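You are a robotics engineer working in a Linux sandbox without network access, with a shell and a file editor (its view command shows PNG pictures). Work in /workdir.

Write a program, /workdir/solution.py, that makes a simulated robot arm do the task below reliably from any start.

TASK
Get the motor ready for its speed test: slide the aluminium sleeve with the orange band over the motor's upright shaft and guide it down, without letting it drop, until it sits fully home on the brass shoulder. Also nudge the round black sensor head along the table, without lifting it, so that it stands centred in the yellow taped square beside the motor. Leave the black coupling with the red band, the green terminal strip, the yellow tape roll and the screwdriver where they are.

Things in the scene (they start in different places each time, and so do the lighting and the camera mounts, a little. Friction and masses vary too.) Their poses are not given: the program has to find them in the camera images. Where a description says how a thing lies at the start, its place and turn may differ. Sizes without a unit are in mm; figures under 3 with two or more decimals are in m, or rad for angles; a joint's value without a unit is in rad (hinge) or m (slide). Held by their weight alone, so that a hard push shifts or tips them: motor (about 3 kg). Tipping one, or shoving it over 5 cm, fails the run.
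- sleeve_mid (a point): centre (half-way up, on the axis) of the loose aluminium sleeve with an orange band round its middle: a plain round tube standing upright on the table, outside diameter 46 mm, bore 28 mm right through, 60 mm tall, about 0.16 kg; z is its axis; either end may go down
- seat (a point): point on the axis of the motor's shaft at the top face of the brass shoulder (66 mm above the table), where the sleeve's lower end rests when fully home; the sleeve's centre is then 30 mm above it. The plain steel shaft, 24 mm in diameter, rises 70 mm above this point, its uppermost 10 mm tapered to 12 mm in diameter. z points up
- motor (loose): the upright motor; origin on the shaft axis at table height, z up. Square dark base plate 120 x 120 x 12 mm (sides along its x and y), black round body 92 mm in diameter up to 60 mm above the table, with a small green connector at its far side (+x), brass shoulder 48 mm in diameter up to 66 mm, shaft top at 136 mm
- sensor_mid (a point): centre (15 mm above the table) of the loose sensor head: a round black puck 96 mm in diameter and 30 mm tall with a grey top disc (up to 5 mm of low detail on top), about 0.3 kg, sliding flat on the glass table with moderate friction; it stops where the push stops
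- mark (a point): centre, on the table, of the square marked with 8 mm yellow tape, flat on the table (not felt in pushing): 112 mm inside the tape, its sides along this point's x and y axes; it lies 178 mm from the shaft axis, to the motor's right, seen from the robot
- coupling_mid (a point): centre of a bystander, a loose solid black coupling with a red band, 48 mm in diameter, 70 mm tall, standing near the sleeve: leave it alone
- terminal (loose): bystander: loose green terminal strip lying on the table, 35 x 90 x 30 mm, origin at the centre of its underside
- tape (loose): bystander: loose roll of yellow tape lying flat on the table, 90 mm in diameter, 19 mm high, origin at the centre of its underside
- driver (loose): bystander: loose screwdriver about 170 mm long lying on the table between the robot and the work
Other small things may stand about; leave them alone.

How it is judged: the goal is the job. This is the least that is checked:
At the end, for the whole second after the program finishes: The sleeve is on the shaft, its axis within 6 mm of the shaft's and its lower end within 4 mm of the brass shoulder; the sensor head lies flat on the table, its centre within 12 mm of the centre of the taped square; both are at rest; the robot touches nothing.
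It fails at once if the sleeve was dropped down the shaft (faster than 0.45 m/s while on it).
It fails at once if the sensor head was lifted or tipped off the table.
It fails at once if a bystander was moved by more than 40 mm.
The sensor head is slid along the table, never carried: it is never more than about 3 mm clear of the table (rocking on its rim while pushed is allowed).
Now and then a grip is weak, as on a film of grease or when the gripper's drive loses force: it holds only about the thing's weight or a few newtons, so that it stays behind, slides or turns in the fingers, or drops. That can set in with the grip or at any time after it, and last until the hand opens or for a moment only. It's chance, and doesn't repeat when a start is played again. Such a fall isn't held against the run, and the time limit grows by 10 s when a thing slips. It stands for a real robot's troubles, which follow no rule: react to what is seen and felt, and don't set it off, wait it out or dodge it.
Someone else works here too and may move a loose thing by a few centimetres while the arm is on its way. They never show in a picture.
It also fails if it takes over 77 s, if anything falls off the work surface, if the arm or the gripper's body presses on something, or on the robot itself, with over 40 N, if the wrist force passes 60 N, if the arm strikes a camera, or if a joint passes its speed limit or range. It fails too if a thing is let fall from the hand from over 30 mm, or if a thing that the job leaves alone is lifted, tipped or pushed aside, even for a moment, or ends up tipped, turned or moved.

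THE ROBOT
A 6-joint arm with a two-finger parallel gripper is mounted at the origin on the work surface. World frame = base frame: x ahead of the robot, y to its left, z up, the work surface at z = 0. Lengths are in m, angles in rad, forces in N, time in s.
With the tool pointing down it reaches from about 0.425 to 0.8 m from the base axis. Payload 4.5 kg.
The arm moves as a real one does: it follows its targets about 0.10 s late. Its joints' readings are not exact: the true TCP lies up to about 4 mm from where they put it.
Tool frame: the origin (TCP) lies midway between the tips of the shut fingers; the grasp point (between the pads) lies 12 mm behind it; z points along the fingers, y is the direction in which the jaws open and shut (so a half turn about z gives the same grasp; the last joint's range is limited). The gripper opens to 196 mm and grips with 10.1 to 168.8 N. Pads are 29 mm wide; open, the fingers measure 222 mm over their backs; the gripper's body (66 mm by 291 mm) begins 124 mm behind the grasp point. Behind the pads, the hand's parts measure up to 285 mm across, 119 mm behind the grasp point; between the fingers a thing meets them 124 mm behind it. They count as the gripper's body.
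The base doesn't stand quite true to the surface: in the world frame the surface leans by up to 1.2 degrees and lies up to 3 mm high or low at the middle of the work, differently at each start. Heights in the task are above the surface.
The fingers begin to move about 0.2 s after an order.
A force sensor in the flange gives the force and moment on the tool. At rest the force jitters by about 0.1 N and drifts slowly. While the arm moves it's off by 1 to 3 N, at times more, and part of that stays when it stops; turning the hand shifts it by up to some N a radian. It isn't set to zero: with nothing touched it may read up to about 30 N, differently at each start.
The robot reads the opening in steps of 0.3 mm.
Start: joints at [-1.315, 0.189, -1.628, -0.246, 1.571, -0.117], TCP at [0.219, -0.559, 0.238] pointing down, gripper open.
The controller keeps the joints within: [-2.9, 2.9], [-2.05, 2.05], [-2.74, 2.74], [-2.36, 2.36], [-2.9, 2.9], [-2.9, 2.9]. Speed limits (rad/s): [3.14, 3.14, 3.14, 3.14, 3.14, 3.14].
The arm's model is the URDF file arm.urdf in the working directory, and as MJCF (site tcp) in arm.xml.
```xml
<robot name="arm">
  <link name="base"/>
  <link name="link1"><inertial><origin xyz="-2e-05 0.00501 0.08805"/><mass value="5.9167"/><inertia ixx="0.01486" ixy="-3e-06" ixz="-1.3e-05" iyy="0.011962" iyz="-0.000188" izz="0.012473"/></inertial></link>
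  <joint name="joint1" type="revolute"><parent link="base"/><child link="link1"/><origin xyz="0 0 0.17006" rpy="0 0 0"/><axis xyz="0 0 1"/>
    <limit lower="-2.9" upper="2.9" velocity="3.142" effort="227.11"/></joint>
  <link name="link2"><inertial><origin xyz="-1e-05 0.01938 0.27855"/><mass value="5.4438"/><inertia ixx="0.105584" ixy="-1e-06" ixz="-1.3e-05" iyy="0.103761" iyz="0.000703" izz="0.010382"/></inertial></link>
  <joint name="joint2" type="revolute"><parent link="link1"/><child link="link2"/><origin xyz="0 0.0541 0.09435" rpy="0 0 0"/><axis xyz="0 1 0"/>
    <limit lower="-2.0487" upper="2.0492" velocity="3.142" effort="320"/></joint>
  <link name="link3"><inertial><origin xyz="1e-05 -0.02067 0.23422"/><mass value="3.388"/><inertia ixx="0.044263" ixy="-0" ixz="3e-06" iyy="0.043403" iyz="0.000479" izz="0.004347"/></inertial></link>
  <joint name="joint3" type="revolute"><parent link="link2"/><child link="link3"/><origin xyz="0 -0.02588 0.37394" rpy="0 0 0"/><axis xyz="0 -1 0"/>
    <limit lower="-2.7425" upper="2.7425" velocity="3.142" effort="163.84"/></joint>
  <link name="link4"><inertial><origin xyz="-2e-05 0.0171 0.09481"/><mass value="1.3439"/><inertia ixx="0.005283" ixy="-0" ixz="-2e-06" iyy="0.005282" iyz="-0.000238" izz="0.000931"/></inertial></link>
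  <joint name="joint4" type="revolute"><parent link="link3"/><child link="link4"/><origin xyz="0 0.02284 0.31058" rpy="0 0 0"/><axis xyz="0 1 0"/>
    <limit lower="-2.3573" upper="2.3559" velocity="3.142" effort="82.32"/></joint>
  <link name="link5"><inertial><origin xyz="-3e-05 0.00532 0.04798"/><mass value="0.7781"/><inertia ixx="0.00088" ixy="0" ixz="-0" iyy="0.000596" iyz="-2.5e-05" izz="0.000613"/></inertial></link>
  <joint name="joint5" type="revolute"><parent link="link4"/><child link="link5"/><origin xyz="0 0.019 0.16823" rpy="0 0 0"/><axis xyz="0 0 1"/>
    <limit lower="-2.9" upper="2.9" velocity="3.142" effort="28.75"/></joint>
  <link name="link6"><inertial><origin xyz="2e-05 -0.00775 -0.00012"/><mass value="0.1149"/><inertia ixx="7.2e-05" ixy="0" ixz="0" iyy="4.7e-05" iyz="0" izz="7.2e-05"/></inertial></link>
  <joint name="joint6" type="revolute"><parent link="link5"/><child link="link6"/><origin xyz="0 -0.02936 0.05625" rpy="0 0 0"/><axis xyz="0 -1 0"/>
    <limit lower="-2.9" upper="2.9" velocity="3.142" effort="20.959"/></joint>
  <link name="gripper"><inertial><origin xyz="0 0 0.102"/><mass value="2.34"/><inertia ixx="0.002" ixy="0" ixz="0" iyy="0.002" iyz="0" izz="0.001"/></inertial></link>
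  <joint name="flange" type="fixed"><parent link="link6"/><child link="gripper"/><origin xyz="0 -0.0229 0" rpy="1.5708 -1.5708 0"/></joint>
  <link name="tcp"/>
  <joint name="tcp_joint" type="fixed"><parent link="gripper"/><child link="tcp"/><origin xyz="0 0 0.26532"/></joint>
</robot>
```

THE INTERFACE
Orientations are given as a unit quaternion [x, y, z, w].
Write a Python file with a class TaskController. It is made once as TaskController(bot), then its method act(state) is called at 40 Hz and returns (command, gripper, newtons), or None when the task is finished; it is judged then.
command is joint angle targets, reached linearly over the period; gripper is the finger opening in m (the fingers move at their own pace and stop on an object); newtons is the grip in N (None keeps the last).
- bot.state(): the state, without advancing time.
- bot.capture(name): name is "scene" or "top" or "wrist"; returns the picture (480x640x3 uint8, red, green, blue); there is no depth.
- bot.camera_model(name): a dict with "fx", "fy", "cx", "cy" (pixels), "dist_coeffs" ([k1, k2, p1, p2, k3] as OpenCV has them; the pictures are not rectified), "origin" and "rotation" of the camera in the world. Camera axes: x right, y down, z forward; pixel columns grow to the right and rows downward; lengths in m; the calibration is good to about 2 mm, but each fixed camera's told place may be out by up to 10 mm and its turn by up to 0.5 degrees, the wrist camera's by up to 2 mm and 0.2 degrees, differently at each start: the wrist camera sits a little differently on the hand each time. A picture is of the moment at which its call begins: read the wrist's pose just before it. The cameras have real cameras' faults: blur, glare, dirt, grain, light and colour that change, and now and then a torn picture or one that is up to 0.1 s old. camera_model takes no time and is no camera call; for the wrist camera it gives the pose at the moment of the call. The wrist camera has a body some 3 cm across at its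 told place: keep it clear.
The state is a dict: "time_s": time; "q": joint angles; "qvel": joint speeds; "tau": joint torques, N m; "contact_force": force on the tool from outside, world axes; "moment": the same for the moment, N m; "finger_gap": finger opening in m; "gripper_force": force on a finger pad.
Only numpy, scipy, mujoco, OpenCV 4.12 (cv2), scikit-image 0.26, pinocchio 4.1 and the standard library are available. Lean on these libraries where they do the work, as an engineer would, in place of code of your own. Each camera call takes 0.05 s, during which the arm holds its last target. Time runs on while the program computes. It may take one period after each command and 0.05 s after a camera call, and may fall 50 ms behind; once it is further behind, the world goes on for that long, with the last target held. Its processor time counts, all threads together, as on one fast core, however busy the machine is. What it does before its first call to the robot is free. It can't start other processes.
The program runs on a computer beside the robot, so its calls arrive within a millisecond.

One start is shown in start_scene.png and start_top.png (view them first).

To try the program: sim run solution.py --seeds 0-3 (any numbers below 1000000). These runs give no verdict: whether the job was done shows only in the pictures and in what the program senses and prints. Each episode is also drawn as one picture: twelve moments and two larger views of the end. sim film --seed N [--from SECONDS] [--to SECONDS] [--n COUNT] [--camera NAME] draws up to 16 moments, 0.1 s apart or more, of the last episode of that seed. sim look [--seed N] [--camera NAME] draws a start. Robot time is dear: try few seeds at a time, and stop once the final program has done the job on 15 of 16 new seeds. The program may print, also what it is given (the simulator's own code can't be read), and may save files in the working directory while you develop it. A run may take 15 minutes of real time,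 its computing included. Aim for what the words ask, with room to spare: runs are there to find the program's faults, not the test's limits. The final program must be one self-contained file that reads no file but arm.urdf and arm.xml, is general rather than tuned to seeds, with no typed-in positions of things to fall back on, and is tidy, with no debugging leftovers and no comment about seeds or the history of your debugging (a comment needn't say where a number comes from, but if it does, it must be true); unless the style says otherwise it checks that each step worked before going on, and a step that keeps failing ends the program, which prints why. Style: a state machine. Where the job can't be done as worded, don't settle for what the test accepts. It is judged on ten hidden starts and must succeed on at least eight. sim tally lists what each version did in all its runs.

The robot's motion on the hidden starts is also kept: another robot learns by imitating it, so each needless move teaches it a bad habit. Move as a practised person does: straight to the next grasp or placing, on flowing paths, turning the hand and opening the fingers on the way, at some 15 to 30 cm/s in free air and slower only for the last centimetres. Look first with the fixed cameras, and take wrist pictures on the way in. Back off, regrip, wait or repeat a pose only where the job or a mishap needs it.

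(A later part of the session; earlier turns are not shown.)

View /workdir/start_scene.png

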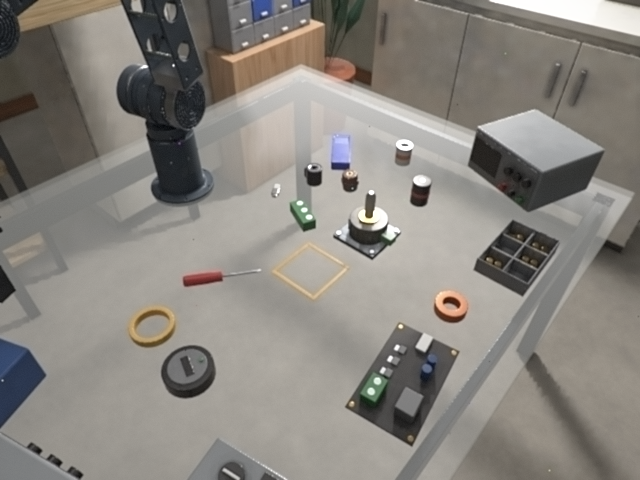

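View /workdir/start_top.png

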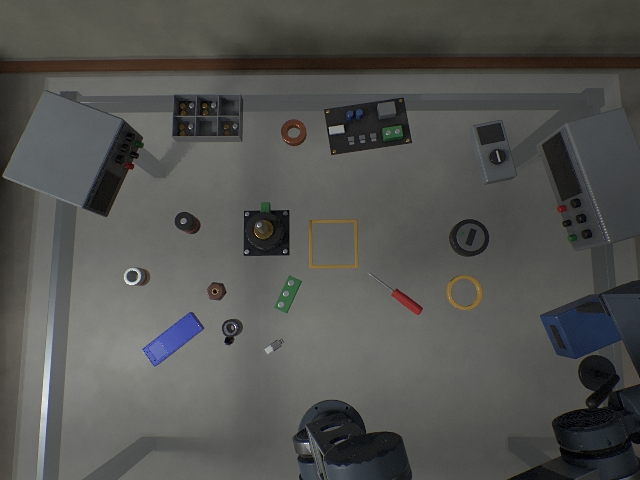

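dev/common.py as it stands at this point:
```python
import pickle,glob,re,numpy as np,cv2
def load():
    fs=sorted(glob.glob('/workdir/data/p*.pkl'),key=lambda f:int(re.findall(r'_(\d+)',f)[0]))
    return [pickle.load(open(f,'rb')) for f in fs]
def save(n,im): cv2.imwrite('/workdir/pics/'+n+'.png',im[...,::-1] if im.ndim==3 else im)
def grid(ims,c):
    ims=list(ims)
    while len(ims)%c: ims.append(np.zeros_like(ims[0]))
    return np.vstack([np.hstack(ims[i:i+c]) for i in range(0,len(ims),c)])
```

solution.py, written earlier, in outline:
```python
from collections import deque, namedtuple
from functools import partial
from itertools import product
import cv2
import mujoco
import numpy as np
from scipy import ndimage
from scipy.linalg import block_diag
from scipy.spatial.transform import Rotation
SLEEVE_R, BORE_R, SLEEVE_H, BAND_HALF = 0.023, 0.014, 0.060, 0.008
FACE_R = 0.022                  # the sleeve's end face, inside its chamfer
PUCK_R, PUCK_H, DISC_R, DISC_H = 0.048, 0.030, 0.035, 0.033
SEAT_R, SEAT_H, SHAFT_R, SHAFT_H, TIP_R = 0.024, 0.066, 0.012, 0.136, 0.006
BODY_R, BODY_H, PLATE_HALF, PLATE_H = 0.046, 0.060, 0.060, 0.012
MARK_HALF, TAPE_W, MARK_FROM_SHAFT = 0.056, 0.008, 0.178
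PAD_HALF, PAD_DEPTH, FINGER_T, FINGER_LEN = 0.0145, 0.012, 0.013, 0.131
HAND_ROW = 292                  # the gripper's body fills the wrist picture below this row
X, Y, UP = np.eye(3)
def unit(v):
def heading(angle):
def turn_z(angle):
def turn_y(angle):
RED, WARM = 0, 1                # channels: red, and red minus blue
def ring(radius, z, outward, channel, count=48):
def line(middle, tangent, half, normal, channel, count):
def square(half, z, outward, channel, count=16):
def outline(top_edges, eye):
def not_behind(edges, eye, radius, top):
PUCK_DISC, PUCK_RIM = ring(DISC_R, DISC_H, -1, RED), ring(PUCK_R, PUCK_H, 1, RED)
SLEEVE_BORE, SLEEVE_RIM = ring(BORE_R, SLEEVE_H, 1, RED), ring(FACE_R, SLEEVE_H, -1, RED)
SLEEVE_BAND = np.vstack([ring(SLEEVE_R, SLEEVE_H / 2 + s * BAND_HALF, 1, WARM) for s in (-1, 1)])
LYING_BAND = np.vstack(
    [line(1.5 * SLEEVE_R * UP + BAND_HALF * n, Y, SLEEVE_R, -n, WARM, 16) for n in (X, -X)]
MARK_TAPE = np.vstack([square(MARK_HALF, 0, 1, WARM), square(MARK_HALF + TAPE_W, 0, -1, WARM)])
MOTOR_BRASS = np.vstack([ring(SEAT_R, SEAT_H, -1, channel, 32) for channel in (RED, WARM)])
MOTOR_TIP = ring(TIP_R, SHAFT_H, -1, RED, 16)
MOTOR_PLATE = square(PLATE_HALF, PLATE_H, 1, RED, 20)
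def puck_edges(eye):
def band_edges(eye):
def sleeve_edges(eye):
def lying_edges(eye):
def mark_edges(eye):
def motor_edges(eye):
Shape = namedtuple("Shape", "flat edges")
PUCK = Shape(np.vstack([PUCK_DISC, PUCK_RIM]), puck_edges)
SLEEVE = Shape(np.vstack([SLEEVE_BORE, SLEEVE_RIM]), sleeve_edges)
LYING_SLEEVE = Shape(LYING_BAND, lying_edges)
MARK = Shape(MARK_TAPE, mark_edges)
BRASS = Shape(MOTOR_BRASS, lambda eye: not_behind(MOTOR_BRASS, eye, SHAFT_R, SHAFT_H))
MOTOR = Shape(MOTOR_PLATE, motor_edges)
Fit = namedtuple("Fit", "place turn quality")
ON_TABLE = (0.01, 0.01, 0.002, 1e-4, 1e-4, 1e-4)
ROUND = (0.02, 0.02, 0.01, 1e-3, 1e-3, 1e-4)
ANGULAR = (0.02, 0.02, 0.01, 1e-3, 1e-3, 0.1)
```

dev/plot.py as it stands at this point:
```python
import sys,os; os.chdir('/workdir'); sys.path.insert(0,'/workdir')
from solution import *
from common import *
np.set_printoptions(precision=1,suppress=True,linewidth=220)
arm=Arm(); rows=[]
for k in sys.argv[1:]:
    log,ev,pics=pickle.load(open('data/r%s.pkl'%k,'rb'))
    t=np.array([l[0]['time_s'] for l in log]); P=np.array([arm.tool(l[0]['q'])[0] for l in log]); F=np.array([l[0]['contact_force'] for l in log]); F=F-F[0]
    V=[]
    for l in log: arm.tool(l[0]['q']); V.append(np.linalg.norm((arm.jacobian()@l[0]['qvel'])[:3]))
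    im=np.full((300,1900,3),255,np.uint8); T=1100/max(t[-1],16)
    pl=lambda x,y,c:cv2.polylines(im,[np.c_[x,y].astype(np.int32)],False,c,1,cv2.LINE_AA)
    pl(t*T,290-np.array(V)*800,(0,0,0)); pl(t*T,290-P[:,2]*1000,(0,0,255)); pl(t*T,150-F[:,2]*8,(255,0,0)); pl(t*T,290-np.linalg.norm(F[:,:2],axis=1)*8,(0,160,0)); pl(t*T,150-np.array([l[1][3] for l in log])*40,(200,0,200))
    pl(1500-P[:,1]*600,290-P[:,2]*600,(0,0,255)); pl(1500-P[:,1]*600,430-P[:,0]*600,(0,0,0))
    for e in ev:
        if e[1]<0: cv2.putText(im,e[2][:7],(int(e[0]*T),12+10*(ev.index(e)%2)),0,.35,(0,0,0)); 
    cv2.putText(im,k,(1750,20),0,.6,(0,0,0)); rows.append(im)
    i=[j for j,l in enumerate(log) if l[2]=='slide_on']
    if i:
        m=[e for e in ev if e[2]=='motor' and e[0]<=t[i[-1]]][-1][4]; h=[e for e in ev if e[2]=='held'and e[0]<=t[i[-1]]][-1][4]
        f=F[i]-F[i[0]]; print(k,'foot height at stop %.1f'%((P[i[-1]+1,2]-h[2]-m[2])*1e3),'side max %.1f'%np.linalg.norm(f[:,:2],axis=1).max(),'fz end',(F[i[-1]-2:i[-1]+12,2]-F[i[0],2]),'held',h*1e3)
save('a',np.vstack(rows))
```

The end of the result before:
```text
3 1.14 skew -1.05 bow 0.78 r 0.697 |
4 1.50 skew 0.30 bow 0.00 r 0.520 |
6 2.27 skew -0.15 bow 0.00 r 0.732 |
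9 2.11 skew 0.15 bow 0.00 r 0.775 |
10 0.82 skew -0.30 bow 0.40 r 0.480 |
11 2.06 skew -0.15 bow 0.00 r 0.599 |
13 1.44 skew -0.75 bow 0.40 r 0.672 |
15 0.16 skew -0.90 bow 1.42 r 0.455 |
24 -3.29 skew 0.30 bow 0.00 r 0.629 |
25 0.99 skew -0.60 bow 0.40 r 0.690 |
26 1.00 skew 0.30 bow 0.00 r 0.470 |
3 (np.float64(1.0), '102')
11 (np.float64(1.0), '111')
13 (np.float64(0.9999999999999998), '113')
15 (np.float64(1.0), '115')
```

```bash
cd /workdir; for s in 25 102 111 113 115; do sim run dev/run.py --seeds $s & done | grep -v "^1 run"; wait
```

```text
seed 111: ran (15.72 s, 0.42 s of it while the program computed)
  peaks (forces smoothed over 0.04 s; joint_speed as a share of its limit): {'wrist_N': 8.72, 'joint_speed': 0.51}
  printed:
    Done: the sleeve is home and the sensor head is in its square.
    key 357656 reach_puck@0.0 push_puck@3.4 leave_puck@5.1 reach_sleeve@5.5 grip_sleeve@8.9 lift_sleeve@9.1 carry_sleeve@9.6 line_up@11.0 slide_on@11.4 release@13.2 check_sleeve@14.2 check_puck@14.3 end@14.4
seed 113: ran (15.88 s, 0.43 s of it while the program computed)
  peaks (forces smoothed over 0.04 s; joint_speed as a share of its limit): {'wrist_N': 6.17, 'joint_speed': 0.3}
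  printed:
    Done: the sleeve is home and the sensor head is in its square.
    key 333726 reach_puck@0.0 push_puck@3.6 leave_puck@5.2 reach_sleeve@5.6 grip_sleeve@9.1 lift_sleeve@9.2 carry_sleeve@9.7 line_up@11.1 slide_on@11.7 release@13.4 check_sleeve@14.4 check_puck@14.5 end@14.6
seed 115: ran (17.32 s, 0.45 s of it while the program computed)
  peaks (forces smoothed over 0.04 s; joint_speed as a share of its limit): {'wrist_N': 5.81, 'joint_speed': 0.44}
  printed:
    Done: the sleeve is home and the sensor head is in its square.
    key 322288 reach_puck@0.0 push_puck@2.5 leave_puck@7.4 reach_sleeve@7.8 grip_sleeve@10.9 lift_sleeve@11.1 carry_sleeve@11.6 line_up@12.6 slide_on@13.1 release@14.8 check_sleeve@15.8 check_puck@15.9 end@16.0
seed 111 drawn, picture: /workdir/pics/film_74_111.png
seed 113 drawn, picture: /workdir/pics/film_75_113.png
seed 25: ran (16.01 s, 0.38 s of it while the program computed)
  peaks (forces smoothed over 0.04 s; joint_speed as a share of its limit): {'wrist_N': 9.45, 'joint_speed': 0.62}
  printed:
    Done: the sleeve is home and the sensor head is in its square.
    key 340708 reach_puck@0.0 push_puck@3.3 leave_puck@5.4 reach_sleeve@5.8 grip_sleeve@9.2 lift_sleeve@9.4 carry_sleeve@9.8 line_up@11.4 slide_on@11.9 release@13.5 check_sleeve@14.5 check_puck@14.6 end@14.7
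seed 102: ran (16.92 s, 0.42 s of it while the program computed)
  peaks (forces smoothed over 0.04 s; joint_speed as a share of its limit): {'wrist_N': 6.72, 'joint_speed': 0.42}; upsets: ['sleeve was moved 26 mm at 8.1 s']
  printed:
    Done: the sleeve is home and the sensor head is in its square.
    key 325899 reach_puck@0.0 push_puck@3.0 leave_puck@6.2 reach_sleeve@6.6 grip_sleeve@10.1 lift_sleeve@10.2 carry_sleeve@10.7 line_up@12.1 slide_on@12.5 release@14.4 check_sleeve@15.4 check_puck@15.5 end@15.6
seed 115 drawn, picture: /workdir/pics/film_73_115.png
seed 25 drawn, picture: /workdir/pics/film_71_25.png
seed 102 drawn, picture: /workdir/pics/film_72_102.png
```

```bash
cd /workdir/dev; cat > diff.py <<'E'
import sys,os; os.chdir('/workdir'); sys.path.insert(0,'/workdir')
from solution import *
from common import *
np.set_printoptions(precision=1,suppress=True,linewidth=220)
o=[]; arm=Arm()
for k in sys.argv[1:]:
    log,ev,pics=pickle.load(open('data/r%s.pkl'%k,'rb'))
    T=[p[3].astype(np.float32).mean(2) for p in pics if p[0]=='top']; a,b=[t/cv2.medianBlur(t.astype(np.uint8),91)*120 for t in (T[0],T[-1])]
    o.append(cv2.putText(np.dstack([b,a,a]).clip(0,255).astype(np.uint8)[80:370,70:550].copy(),k,(5,280),0,.5,(255,255,0)))
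    name=lambda t:[e[2] for e in ev if e[1]<0 and e[0]<=t][-1]
    A=[]
    for e in ev:
        if e[2]=='puck' and e[3] and name(e[0])=='push_puck':
            pl,R=arm.tool(pics[e[1]][1]['q']); A.append((turn_z(np.arctan2(R[1,0],R[0,0])).T@(e[3][0]-pl)*1e3).round().astype(int).tolist())
    P,M=[[e for e in ev if e[2]==n and e[3]][-1] for n in ('puck','mark')]
    print(k,'puck-mark',(P[3][0]-M[3][0])*1e3,'unseen',{n:sum(1 for e in ev if e[2]==n and not e[3]) for n in ('puck','motor','sleeve')},A[1:6])
save('a',grid(o,3 if len(o)<10 else 4))
E
python diff.py 357656 333726 322288 340708 325899 333457; python plot.py 322288 340708 325899 333726 357656; cp ../pics/a.png ../pics/b.png;  python diff.py 357656 333726 322288 340708 325899 333457 >/dev/null
```

View /workdir/pics/a.png

View /workdir/pics/b.png

```bash
cd /workdir; sed -n '/^# ---* the arm/,$p' solution.py | head -420; awk 'length>120' solution.py
```

```text
357656 puck-mark [ 0.2 -0.3 -0. ] unseen {'puck': 0, 'motor': 1, 'sleeve': 0} [[49, -1, -13], [49, -1, -14], [49, -1, -14]]
333726 puck-mark [ 0.5 -0.7 -0.5] unseen {'puck': 0, 'motor': 2, 'sleeve': 0} [[51, -2, -13], [51, -1, -13], [51, -1, -13]]
322288 puck-mark [-0.4  0.5 -0.4] unseen {'puck': 0, 'motor': 1, 'sleeve': 0} [[50, -1, -14], [50, -1, -15], [50, -1, -16], [50, -1, -17], [50, -1, -15]]
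340708 puck-mark [ 0.1 -0.3 -0.9] unseen {'puck': 1, 'motor': 0, 'sleeve': 1} [[48, 1, -13], [48, 1, -13], [48, 1, -13], [48, 1, -14]]
325899 puck-mark [ 0.1 -0.3 -0.4] unseen {'puck': 0, 'motor': 0, 'sleeve': 0} [[50, -1, -14], [50, -1, -14], [50, -1, -14], [50, -1, -14], [50, -1, -14]]
333457 puck-mark [-0.3  0.9 -0.2] unseen {'puck': 0, 'motor': 0, 'sleeve': 0} [[49, -1, -15], [49, -1, -14], [49, -1, -13], [49, -1, -12], [49, -1, -12]]
322288 foot height at stop 67.0 side max 1.1 fz end [ 1.5  1.   1.7 11.3  9.7  8.1  8.   6.9  7.   7.3  7.9  8.5  4.   2.1] held [-0.4  1.  22.7]
340708 foot height at stop 68.8 side max 3.7 fz end [ 1.2  1.2  1.2 13.1 12.9 11.1 12.  10.3  8.2  7.9  7.8  7.7  2.4  2.4] held [ 0.2 -0.5 22.8]
325899 foot height at stop 65.0 side max 1.0 fz end [-0.5 -0.4 -0.1 14.2  9.3  6.5  6.7  7.   6.6  6.9  6.9  6.8  1.1  1. ] held [-0.8  0.9 22.8]
333726 foot height at stop 65.9 side max 2.0 fz end [-0.1  0.2  0.3  9.2  8.7  7.2  7.1  6.7  5.5  5.5  5.6  6.2  2.1  0.7] held [-0.9  0.9 22.8]
357656 foot height at stop 65.9 side max 2.7 fz end [-0.1 -0.3  8.5 10.  12.1  9.5  8.4  7.3  6.6  6.2  6.4  6.4  2.   1.8] held [-0.9  1.6 22.7]
```

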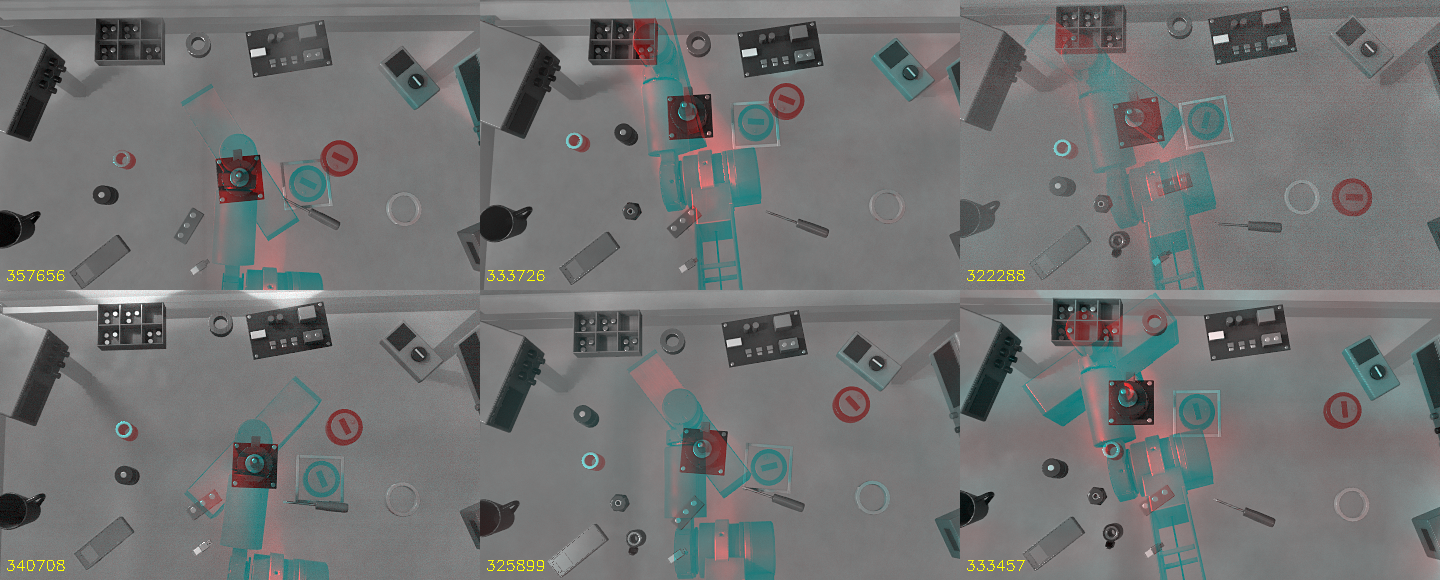

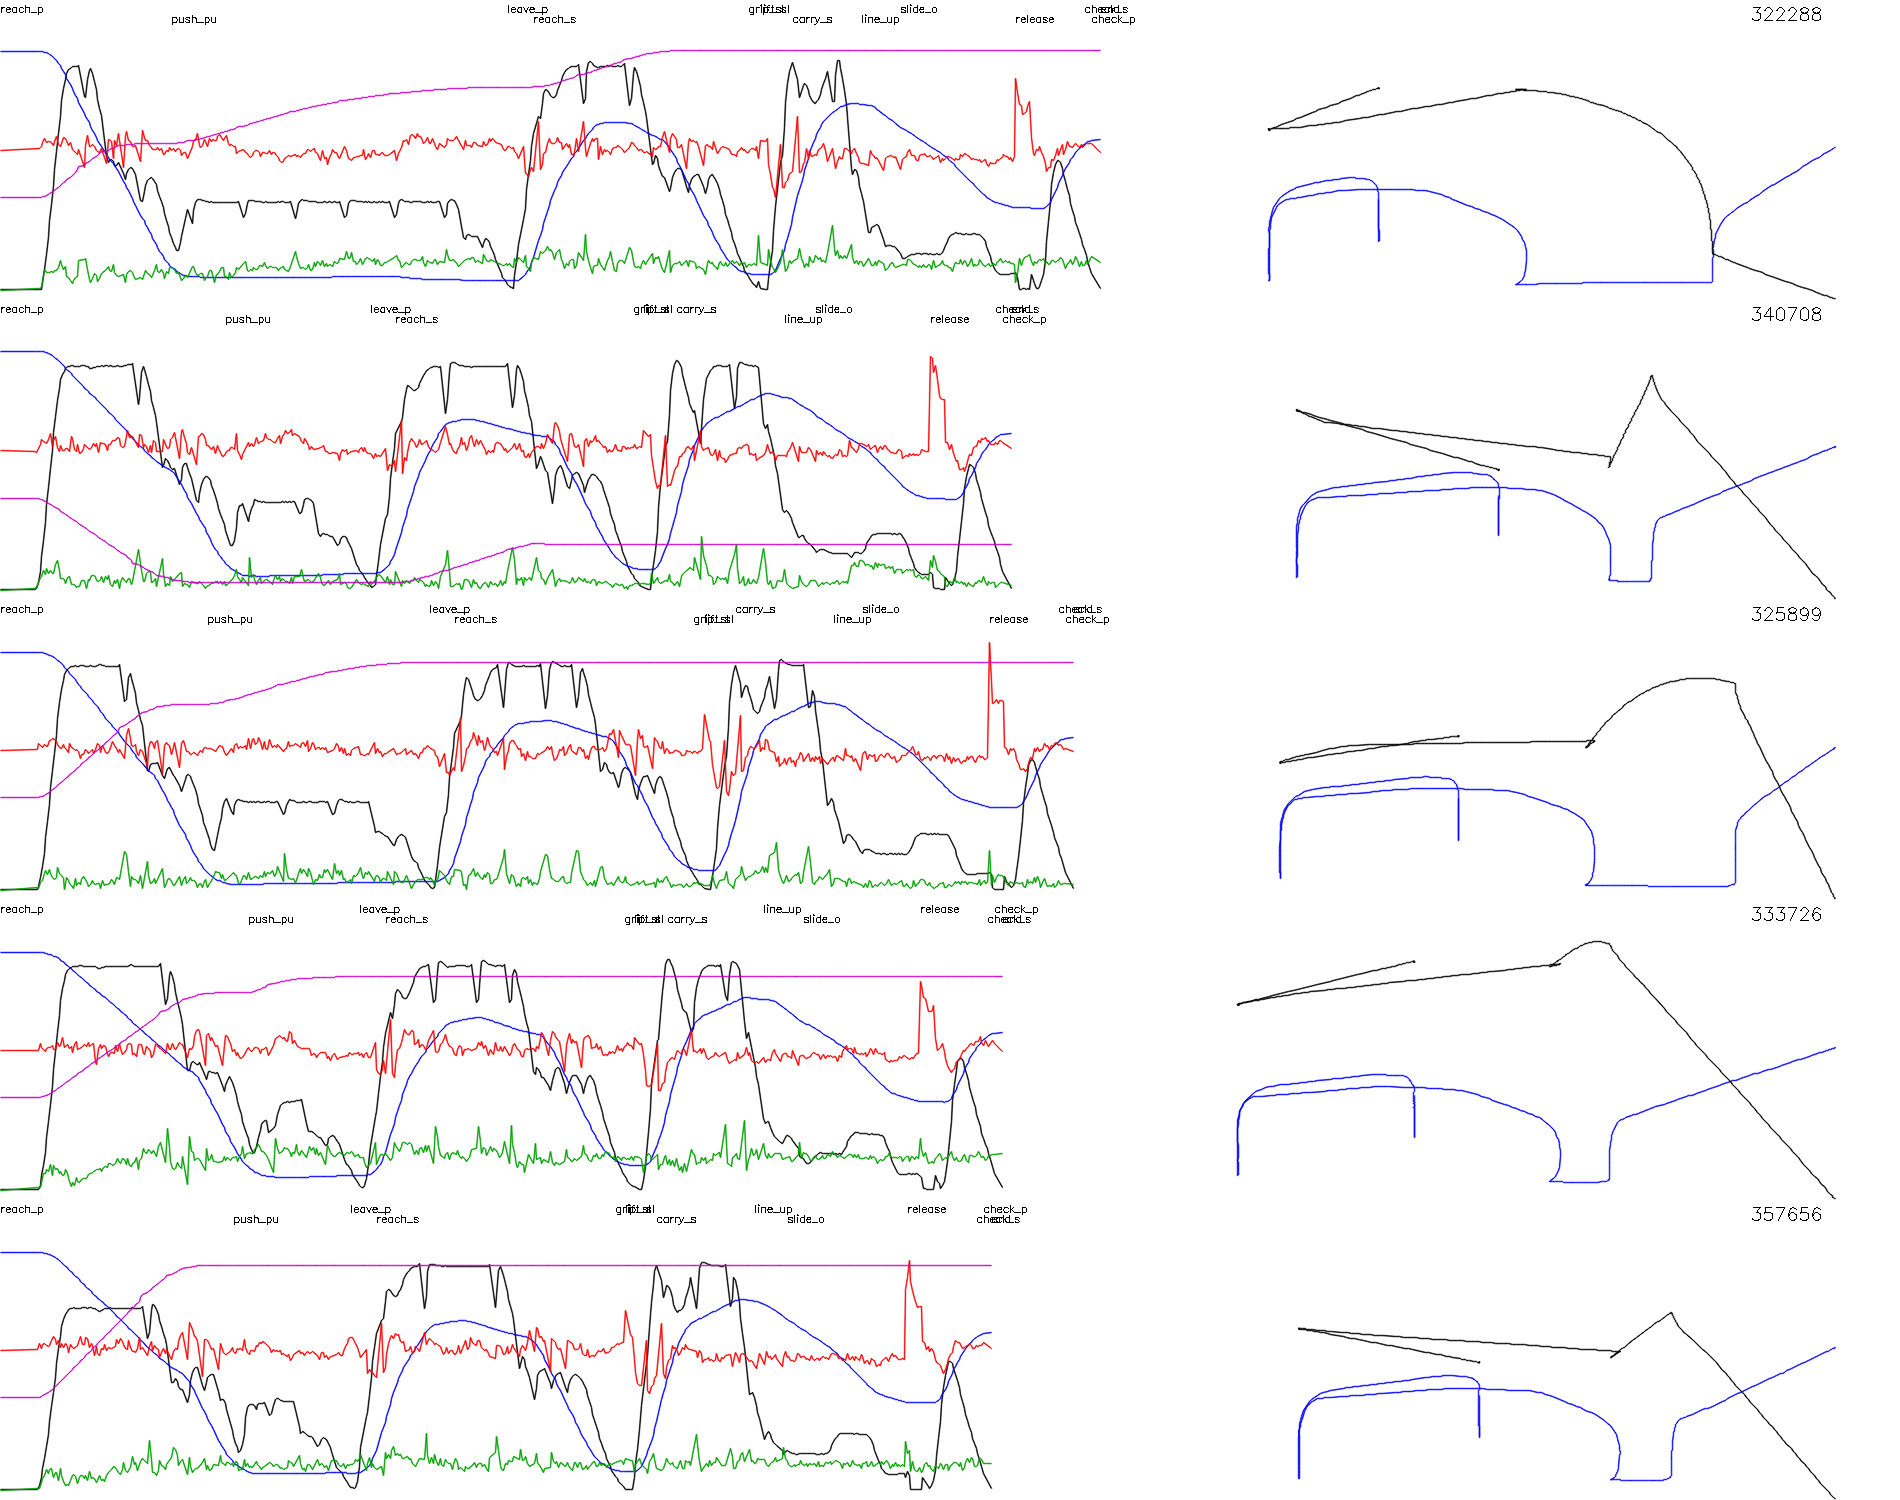

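```text
# ---------------------------------------------------------------------------- the arm
# A hand pose is (x, y, z, yaw, tilt about world x, tilt about world y).  At yaw 0 and no tilt
# the fingers point down, the jaws open along y and the wrist camera is on the +x side.

DOWN = np.diag([1.0, -1.0, -1.0])
JOINT_LIMITS = np.array([2.9, 2.05, 2.74, 2.36, 2.9, 2.9]) - 0.02
JOINT_SPEED = 2.0
LEAN = np.pi / 4                # of the hand, to pick up a fallen sleeve


def hand_pose(place, yaw, tilt=(0.0, 0.0)):
    return np.r_[place, yaw, tilt[:2]]


def hand_turn(pose):
    return Rotation.from_rotvec([pose[4], pose[5], 0]).as_matrix() @ turn_z(pose[3]) @ DOWN


def span(change):
    """Length of a change of pose; a turn counts as the travel that takes as long."""
    return max(np.linalg.norm(change[:3]), 0.16 * np.linalg.norm(change[3:]))


def finger_corners(gap, sides=(-1, 1), depths=(0.0,)):
    """Corners of the fingers in the tool frame."""
    return np.array([[x, side * (gap / 2 + y), -depth] for side in sides for depth in depths
                     for x in (-PAD_HALF, 0, PAD_HALF) for y in (0, FINGER_T)])


class Arm:
    """Forward and inverse kinematics."""

    def __init__(self):
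        self.model = mujoco.MjModel.from_xml_path("arm.xml")
        self.data = mujoco.MjData(self.model)
        self.site = self.model.site("tcp").id

    def tool(self, q):
        self.data.qpos[:] = q
        mujoco.mj_kinematics(self.model, self.data)
        return self.data.site_xpos[self.site].copy(), self.data.site_xmat[self.site].reshape(3, 3).copy()

    def jacobian(self):
        """Jacobian at the joints last given to tool()."""
        jacobian = np.zeros((6, 6))
        mujoco.mj_comPos(self.model, self.data)
        mujoco.mj_jacSite(self.model, self.data, jacobian[:3], jacobian[3:], self.site)
        return jacobian

    def joints(self, pose, q, steps=3):
        """Joints near q that give the pose, and by how much they miss it."""
        goal = hand_turn(pose)
        for _ in range(steps):
            place, turn = self.tool(q)
            error = np.r_[pose[:3] - place, Rotation.from_matrix(goal @ turn.T).as_rotvec()]
            j = self.jacobian()
            q = q + np.clip(np.linalg.solve(j.T @ j + 1e-5 * np.eye(6), j.T @ error), -0.3, 0.3)
            q = np.clip(q, -JOINT_LIMITS, JOINT_LIMITS)
        return q, span(error)

    def can_follow(self, poses, q):
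        """Whether the arm can go from joints q through these poses with its elbow bent, its wrist
        not folded far, and its forearm high above the things on the table."""
        for start, end in zip(poses, poses[1:]):
            for pose in np.linspace(start, end, 7)[1:]:
                q, miss = self.joints(pose, q, 5)
                awkward = q[2] > -0.5 or abs(q[3]) > 2.1 or self.data.body("link4").xpos[2] < 0.2
                if miss > 0.001 or awkward or np.any(np.abs(q) > JOINT_LIMITS - 0.05):
                    return False
        return True

    @staticmethod
    def can_face(place, yaw):
        """Whether the last joint's range allows this yaw with the fingers down at this place."""
        base = np.arctan2(place[1], place[0]) - np.arcsin(0.07 / np.hypot(place[0], place[1]))
        return abs(yaw - base) < 2.82


class Thing:
    """Running estimate of where a thing stands, from sightings made while the hand moves."""

    def __init__(self, shape, spread, place, yaw=0.0):
        self.shape, self.spread = shape, spread
        self.place, self.turn = place.copy(), turn_z(yaw)
        self.variance = np.diag([0.008, 0.008, 0.006]) ** 2
        self.steady_sightings = 0

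    @property
    def yaw(self):
        return np.arctan2(self.turn[1, 0], self.turn[0, 0])

    def measure(self, view, reach=0.055):
        """The thing's pose in this view, or None."""
        yaws = self.yaw + np.array([0, -0.08, 0.08, -0.16, 0.16] if self.spread[5] > 0.01 else [0])
        _, place, yaw = view.search(self.shape.flat, self.place, reach, yaws)[0]
        fit = view.fit(self.shape, place, turn_z(yaw), self.spread)
        if fit.quality < 0.7:
            unmoved = view.fit(self.shape, self.place, turn_z(self.yaw), self.spread)
            fit = max(fit, unmoved, key=lambda f: f.quality)
        return fit if fit.quality > 0.55 else None

    def forget_place(self):
        """Allow for the thing having moved along the table."""
        self.variance = np.diag([0.03 ** 2, 0.03 ** 2, self.variance[2, 2]])
        self.steady_sightings = 0

    def update(self, fit, velocity):
        """Take in a sighting.  A picture may be old, so it counts less along the camera's way."""
        noise = np.diag([0.001, 0.001, 0.002]) ** 2 + 0.03 ** 2 * np.outer(velocity, velocity)
        noise += (0.008 * np.linalg.norm(velocity[:2])) ** 2 * np.eye(3)
        self.variance = self.variance + 0.0007 ** 2 * np.eye(3)
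        surprise = fit.place - self.place
        if surprise[:2] @ np.linalg.solve((self.variance + noise)[:2, :2], surprise[:2]) > 12:
            self.forget_place()
        gain = self.variance @ np.linalg.inv(self.variance + noise)
        self.place = self.place + gain @ surprise
        self.variance = self.variance - gain @ self.variance
        self.turn = fit.turn
        self.steady_sightings += np.linalg.norm(velocity[:2]) < 0.10


class Hold:
    """How the sleeve sits in the fingers: its axis crosses the line between the pads at `pivot`
    (tool frame), its foot is `length` from there, and it is turned about that line by `pitch`."""

    def __init__(self, middle, pitch):
        """`middle` is the sleeve's centre in the tool frame."""
        self.pitch = pitch
        axis = self.turn[:, 2]
        above_middle = (-PAD_DEPTH - middle[2]) / axis[2]
        self.pivot, self.length = middle + above_middle * axis, SLEEVE_H / 2 + above_middle
        self.fresh, self.slipped = True, False

    @property
    def turn(self):
        return DOWN @ turn_y(self.pitch)

    @property
    def foot(self):
        return self.pivot - self.length * self.turn[:, 2]

    def measure(self, view, place, turn):
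        """Update from a wrist view taken with the tool at this pose.  One camera can't tell a
        slide from a shift toward itself, so the shift is measured only at first, when the sleeve
        is known not to have slid."""
        if self.pitch <= -LEAN:                     # the hand hides the sleeve's top
            return
        pivot = place + turn @ self.pivot
        fresh, self.fresh = self.fresh, False
        length, pitch = (self.length, self.pitch) if fresh else self.search(view, pivot, turn)
        axes = turn @ DOWN @ turn_y(pitch)
        spread, widths = (JUST_GRIPPED, (4, 2, 1.5)) if fresh else (IN_HAND, (2, 1.5))
        fit = view.fit(SLEEVE, pivot - length * axes[:, 2], axes, spread, widths, pivot=length)
        if fit.quality < 0.4:
            return
        foot, axis = turn.T @ (fit.place - place), turn.T @ fit.turn[:, 2]
        length, pitch = (self.pivot - foot) @ axis, np.arctan2(axis[0], -axis[2])
        if fresh:
            self.pivot = foot + length * axis
        self.pivot[1] += 0.5 * (foot[1] - self.pivot[1])
        if abs(length - self.length) > 0.005 or abs(pitch - self.pitch) > 0.07:
            self.length, self.pitch, self.slipped = length, pitch, True

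    def search(self, view, pivot, turn):
        """The length and pitch that match the view best; a change must be worth its while."""
        lengths, options = np.arange(0.006, 0.07, 0.002), []
        for pitch in self.pitch + np.radians(np.arange(-36, 37, 3)):
            axes = turn @ DOWN @ turn_y(pitch)
            edges = sleeve_edges(axes.T @ (view.eye - pivot) + self.length * UP)
            scores = view.contrast(edges, pivot - lengths[:, None] * axes[:, 2], axes)
            scores -= 100 * np.abs(lengths - self.length) + 6 * abs(pitch - self.pitch)
            options.append((scores.max(), lengths[scores.argmax()], pitch))
        return max(options)[1:]


# ---------------------------------------------------------------------------- the job

PERIOD, LAG = 0.025, 0.10
FAST, NEAR, PUSH, SLIDE, FEEL = 0.28, 0.14, 0.11, 0.07, 0.02        # speeds of the hand
ACCELERATION, BRAKING = 0.9, 0.45
PUSH_GAP, PUSH_HEIGHT, STAND_OFF = 0.060, 0.014, 0.014
PUCK_AHEAD = PAD_HALF + np.sqrt(PUCK_R ** 2 - (PUSH_GAP / 2) ** 2)  # when against both fingers
OPEN_GAP, SHUT_GAP, GRASP_HEIGHT = 0.074, 0.030, 0.022
GRIP, FIRM_GRIP = 45.0, 100.0
PUCK_TOLERANCE = 0.005
TRIES = 4

# The puck's places along a push, the hand's yaw at each, and the end's offset from the square's centre.
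PushPlan = namedtuple("PushPlan", "lane yaws aside")


class GiveUp(Exception):
    """The job can't go on; the message says why."""


class TaskController:
    """The state machine.  Each state is a generator of commands that returns the next state."""

    def __init__(self, bot):
        self.bot = bot
        self.arm = Arm()
        self.state = None
        self.gap, self.grip = PUSH_GAP, GRIP
        self.velocity = np.zeros(6)
        self.forces = deque(maxlen=8)
        self.last_look = -1.0
        self.failures = {}
        self.sleeve_home = False
        self.machine = self.run()

    def act(self, state):
        self.state = state
        self.forces.append(np.asarray(state["contact_force"]))
        return next(self.machine, None)

    def run(self):
        self.q = np.array(self.state["q"])
        place, turn = self.arm.tool(self.q)
        self.pose = hand_pose(place, np.arctan2(turn[1, 0], turn[0, 0]))
        self.clock = self.time
        step = self.survey
        try:
            while step:
                step = yield from step()
            print("Done: the sleeve is home and the sensor head is in its square.")
        except GiveUp as reason:
            print(f"Giving up in {step.__name__}: {reason}")

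    def retry(self, why, step):
        """Go on with `step` after a failure, unless that failure keeps coming."""
        self.failures[why] = self.failures.get(why, 0) + 1
        if self.failures[why] >= TRIES:
            raise GiveUp(f"{why} ({TRIES} times)")
        print(f"{self.time:.1f} s: {why}; going to {step.__name__}")
        return step

    # ------------------------------------------------------------------ moving

    @property
    def time(self):
        return self.state["time_s"]

    def tool(self):
        return self.arm.tool(self.state["q"])

    @staticmethod
    def toward(change, speed, passing=0.0):
        """Velocity that covers this change of pose and brakes to `passing` at its end."""
        distance = span(change)
        allowed = passing + np.sqrt(2 * BRAKING * distance + 0.055 ** 2) - 0.055
        return change * (min(speed, allowed) / max(distance, 1e-9))

    def command(self, velocity, before_picture=False):
        """Advance the hand's target, easing toward `velocity`.  The target stands still during a
        picture, so it runs half that time ahead before and catches up after."""
        until = self.time + PERIOD * (2 if before_picture else 1)
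        periods = int(np.clip(round((until - self.clock) / PERIOD), 1, 2))
        self.clock, step = until, np.zeros(6)
        for _ in range(periods):
            change = 0.55 * (velocity - self.velocity)
            self.velocity = self.velocity + change * min(1, ACCELERATION * PERIOD / max(span(change), 1e-9))
            step += self.velocity * PERIOD
        q, miss = self.arm.joints(self.pose + step, self.q)
        if miss > 0.02:
            raise GiveUp("the way leads out of the arm's reach")
        share = min(1, JOINT_SPEED * PERIOD * periods / max(np.abs(q - self.q).max(), 1e-9))
        self.pose, self.velocity = self.pose + share * step, share * self.velocity
        self.q = self.q + share * (q - self.q)
        return self.q, self.gap, self.grip

    def tick(self, velocity, look=None, every=0.3):
        """One period of motion, then a wrist picture for `look` if one is due."""
        due = look is not None and self.time - self.last_look >= every
        yield self.command(velocity, due)
        if due:
            self.last_look = self.time
            look(self.wrist_view())
            self.state = self.bot.state()

    def move(self, goal, speed=FAST, within=0.0007, passing=0.0, look=None, every=0.3, stop=None):
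        """Head for a pose, which may be a function, until `within` it.  The hand keeps its
        velocity, so that moves flow into each other.  Returns False if `stop` ended the move."""
        while True:
            change = (goal() if callable(goal) else goal) - self.pose
            if stop and stop():
                return False
            if span(change) <= within:
                return True
            yield from self.tick(self.toward(change, speed, passing), look, every)

    def wait(self, seconds, until=None):
        end = self.time + seconds
        while self.time < end - 1e-6 and not (until and until()):
            yield self.command(np.zeros(6))

    def halt(self):
        """Stop where the hand is now rather than where its target has got to."""
        self.pose[:3] = self.tool()[0]
        self.q = self.arm.joints(self.pose, self.q)[0]
        self.velocity[:] = 0

    def rise(self, height, **options):
        goal = self.pose.copy()
        goal[2] = max(goal[2], height)
        return (yield from self.move(goal, **options))

    def pass_shaft(self, goal, **options):
        """Hop over the motor's shaft if it stands in the way to the pose goal()."""
        start, way = self.pose.copy(), goal() - self.pose
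        length = max(np.linalg.norm(way[:2]), 1e-6)
        offset = self.motor.place[:2] - start[:2]
        along = offset @ way[:2] / length
        half_chord = np.sqrt(max(0.085 ** 2 - (offset @ offset - along ** 2), 0))
        if half_chord > 0 and -half_chord < along < length + half_chord:
            for distance in (along - half_chord, along + half_chord):
                via = start + way * np.clip(distance / length, 0, 1)
                via[2] = max(via[2], self.motor.place[2] + SHAFT_H + 0.035)
                yield from self.move(via, within=0.03, passing=0.2, **options)

    def come_down(self, goal, thing, gate, look, within):
        """Descend to goal(), but not below the height `gate` over the thing's foot before the
        hand is lined up with a fresh sighting.  Returns None, or what went wrong."""
        thing.steady_sightings = 0
        deadline = self.time + 3.5
        zero = np.median(self.forces, axis=0)
        while True:
            change = goal() - self.pose
            if span(change) <= within:
                return None
            level, floor = change * [1, 1, 0, 1, 1, 1], thing.place[2] + gate
            above_gate = self.pose[2] > floor - 0.003
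            if above_gate:
                zero = np.median(self.forces, axis=0)
                lined_up = span(level) < 0.003 + 0.3 * max(self.pose[2] - floor, 0)
                if not (thing.steady_sightings and lined_up):
                    change[2] = floor - self.pose[2]
                if self.time > deadline:
                    return "not seen"
            elif self.forces[-1][2] - zero[2] > 7:
                self.halt()
                yield from self.rise(floor + 0.02, speed=NEAR, within=0.01)
                return "bumped"
            velocity = self.toward(level, FAST) + self.toward(change * [0, 0, 1, 0, 0, 0], NEAR)
            yield from self.tick(velocity, look if above_gate else None, 0.2)

    # ------------------------------------------------------------------ looking

    def fixed_view(self, name):
        camera = self.bot.camera_model(name)
        return View(self.bot.capture(name), camera)

    def wrist_view(self):
        self.state = self.bot.state()
        view = self.fixed_view("wrist")
        view.clear[HAND_ROW:] = 0
        return view

    def sight(self, thing, view, reach=0.055):
        """Look for a thing in a wrist view and update its estimate; returns the fit or None."""
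        place, turn = self.tool()
        for side in (-1, 1):
            view.cover(place + finger_corners(self.state["finger_gap"], (side,), (0, FINGER_LEN)) @ turn.T)
        fit = thing.measure(view, reach)
        if fit:
            twist = self.arm.jacobian() @ self.state["qvel"]
            thing.update(fit, twist[:3] + np.cross(twist[3:], fit.place - place))
        return fit

    def see_puck(self, view):
        puck = self.sight(self.puck, view)
        view.cover(cylinder(self.puck.place, PUCK_R, DISC_H))
        mark = self.sight(self.mark, view, 0.03)
        if mark:
            self.clutter.shift = (self.mark.place - self.surveyed_mark) * [1, 1, 0]
        return puck, mark

    def see_held_sleeve(self, view):
        place, turn = self.tool()
        self.hold.measure(view, place, turn)
        if self.hold.slipped:
            self.grip = FIRM_GRIP
        view.cover(cylinder(place + turn @ self.hold.foot, SLEEVE_R, SLEEVE_H, turn @ self.hold.turn))

    def see_sleeve_and_motor(self, view):
        self.see_held_sleeve(view)
        self.sight(self.motor, view, 0.045)

    # ------------------------------------------------------------------ states: the layout

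    def survey(self):
        """Find everything with the fixed cameras."""
        views = [self.fixed_view("top"), self.fixed_view("scene")]
        motor_score, motor, motor_yaw = locate_motor(views)
        scores = {"motor": motor_score}
        if motor_score > 0.45:
            scores["taped square"], mark, mark_yaw = locate_mark(views, motor)
            beside = lambda place: np.linalg.norm(place - motor) > PLATE_HALF + SLEEVE_R
            scores["sensor head"], puck = locate(views, PUCK, beside)[0]
            scores["sleeve"], sleeve = locate(views, SLEEVE, beside)[0]
        missing = [name for name, score in scores.items() if score <= 0.45]
        if missing:
            yield from self.wait(0.2)
            return self.retry(f"the fixed cameras don't show the {missing[0]}", self.survey)
        self.motor = Thing(MOTOR, LEANING, motor, motor_yaw)
        self.mark = Thing(MARK, ANGULAR, mark, mark_yaw)
        self.puck = Thing(PUCK, ROUND, puck)
        self.sleeve = Thing(SLEEVE, ROUND, sleeve)
        self.surveyed_mark = mark
        self.clutter = Clutter(views[0])
        self.clutter.drop_convex(cylinder(puck, PUCK_R + 0.008, DISC_H))
        self.clutter.drop_convex(cylinder(sleeve, SLEEVE_R + 0.008, SLEEVE_H))
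        self.clutter.drop_tape(mark, mark_yaw)
        self.state = self.bot.state()
        self.clock = self.time
        return self.reach_puck

    # ------------------------------------------------------------------ states: the sensor head

    def plan_push(self):
        """The straightest push that keeps the fingers and the puck clear of other things.  The
```

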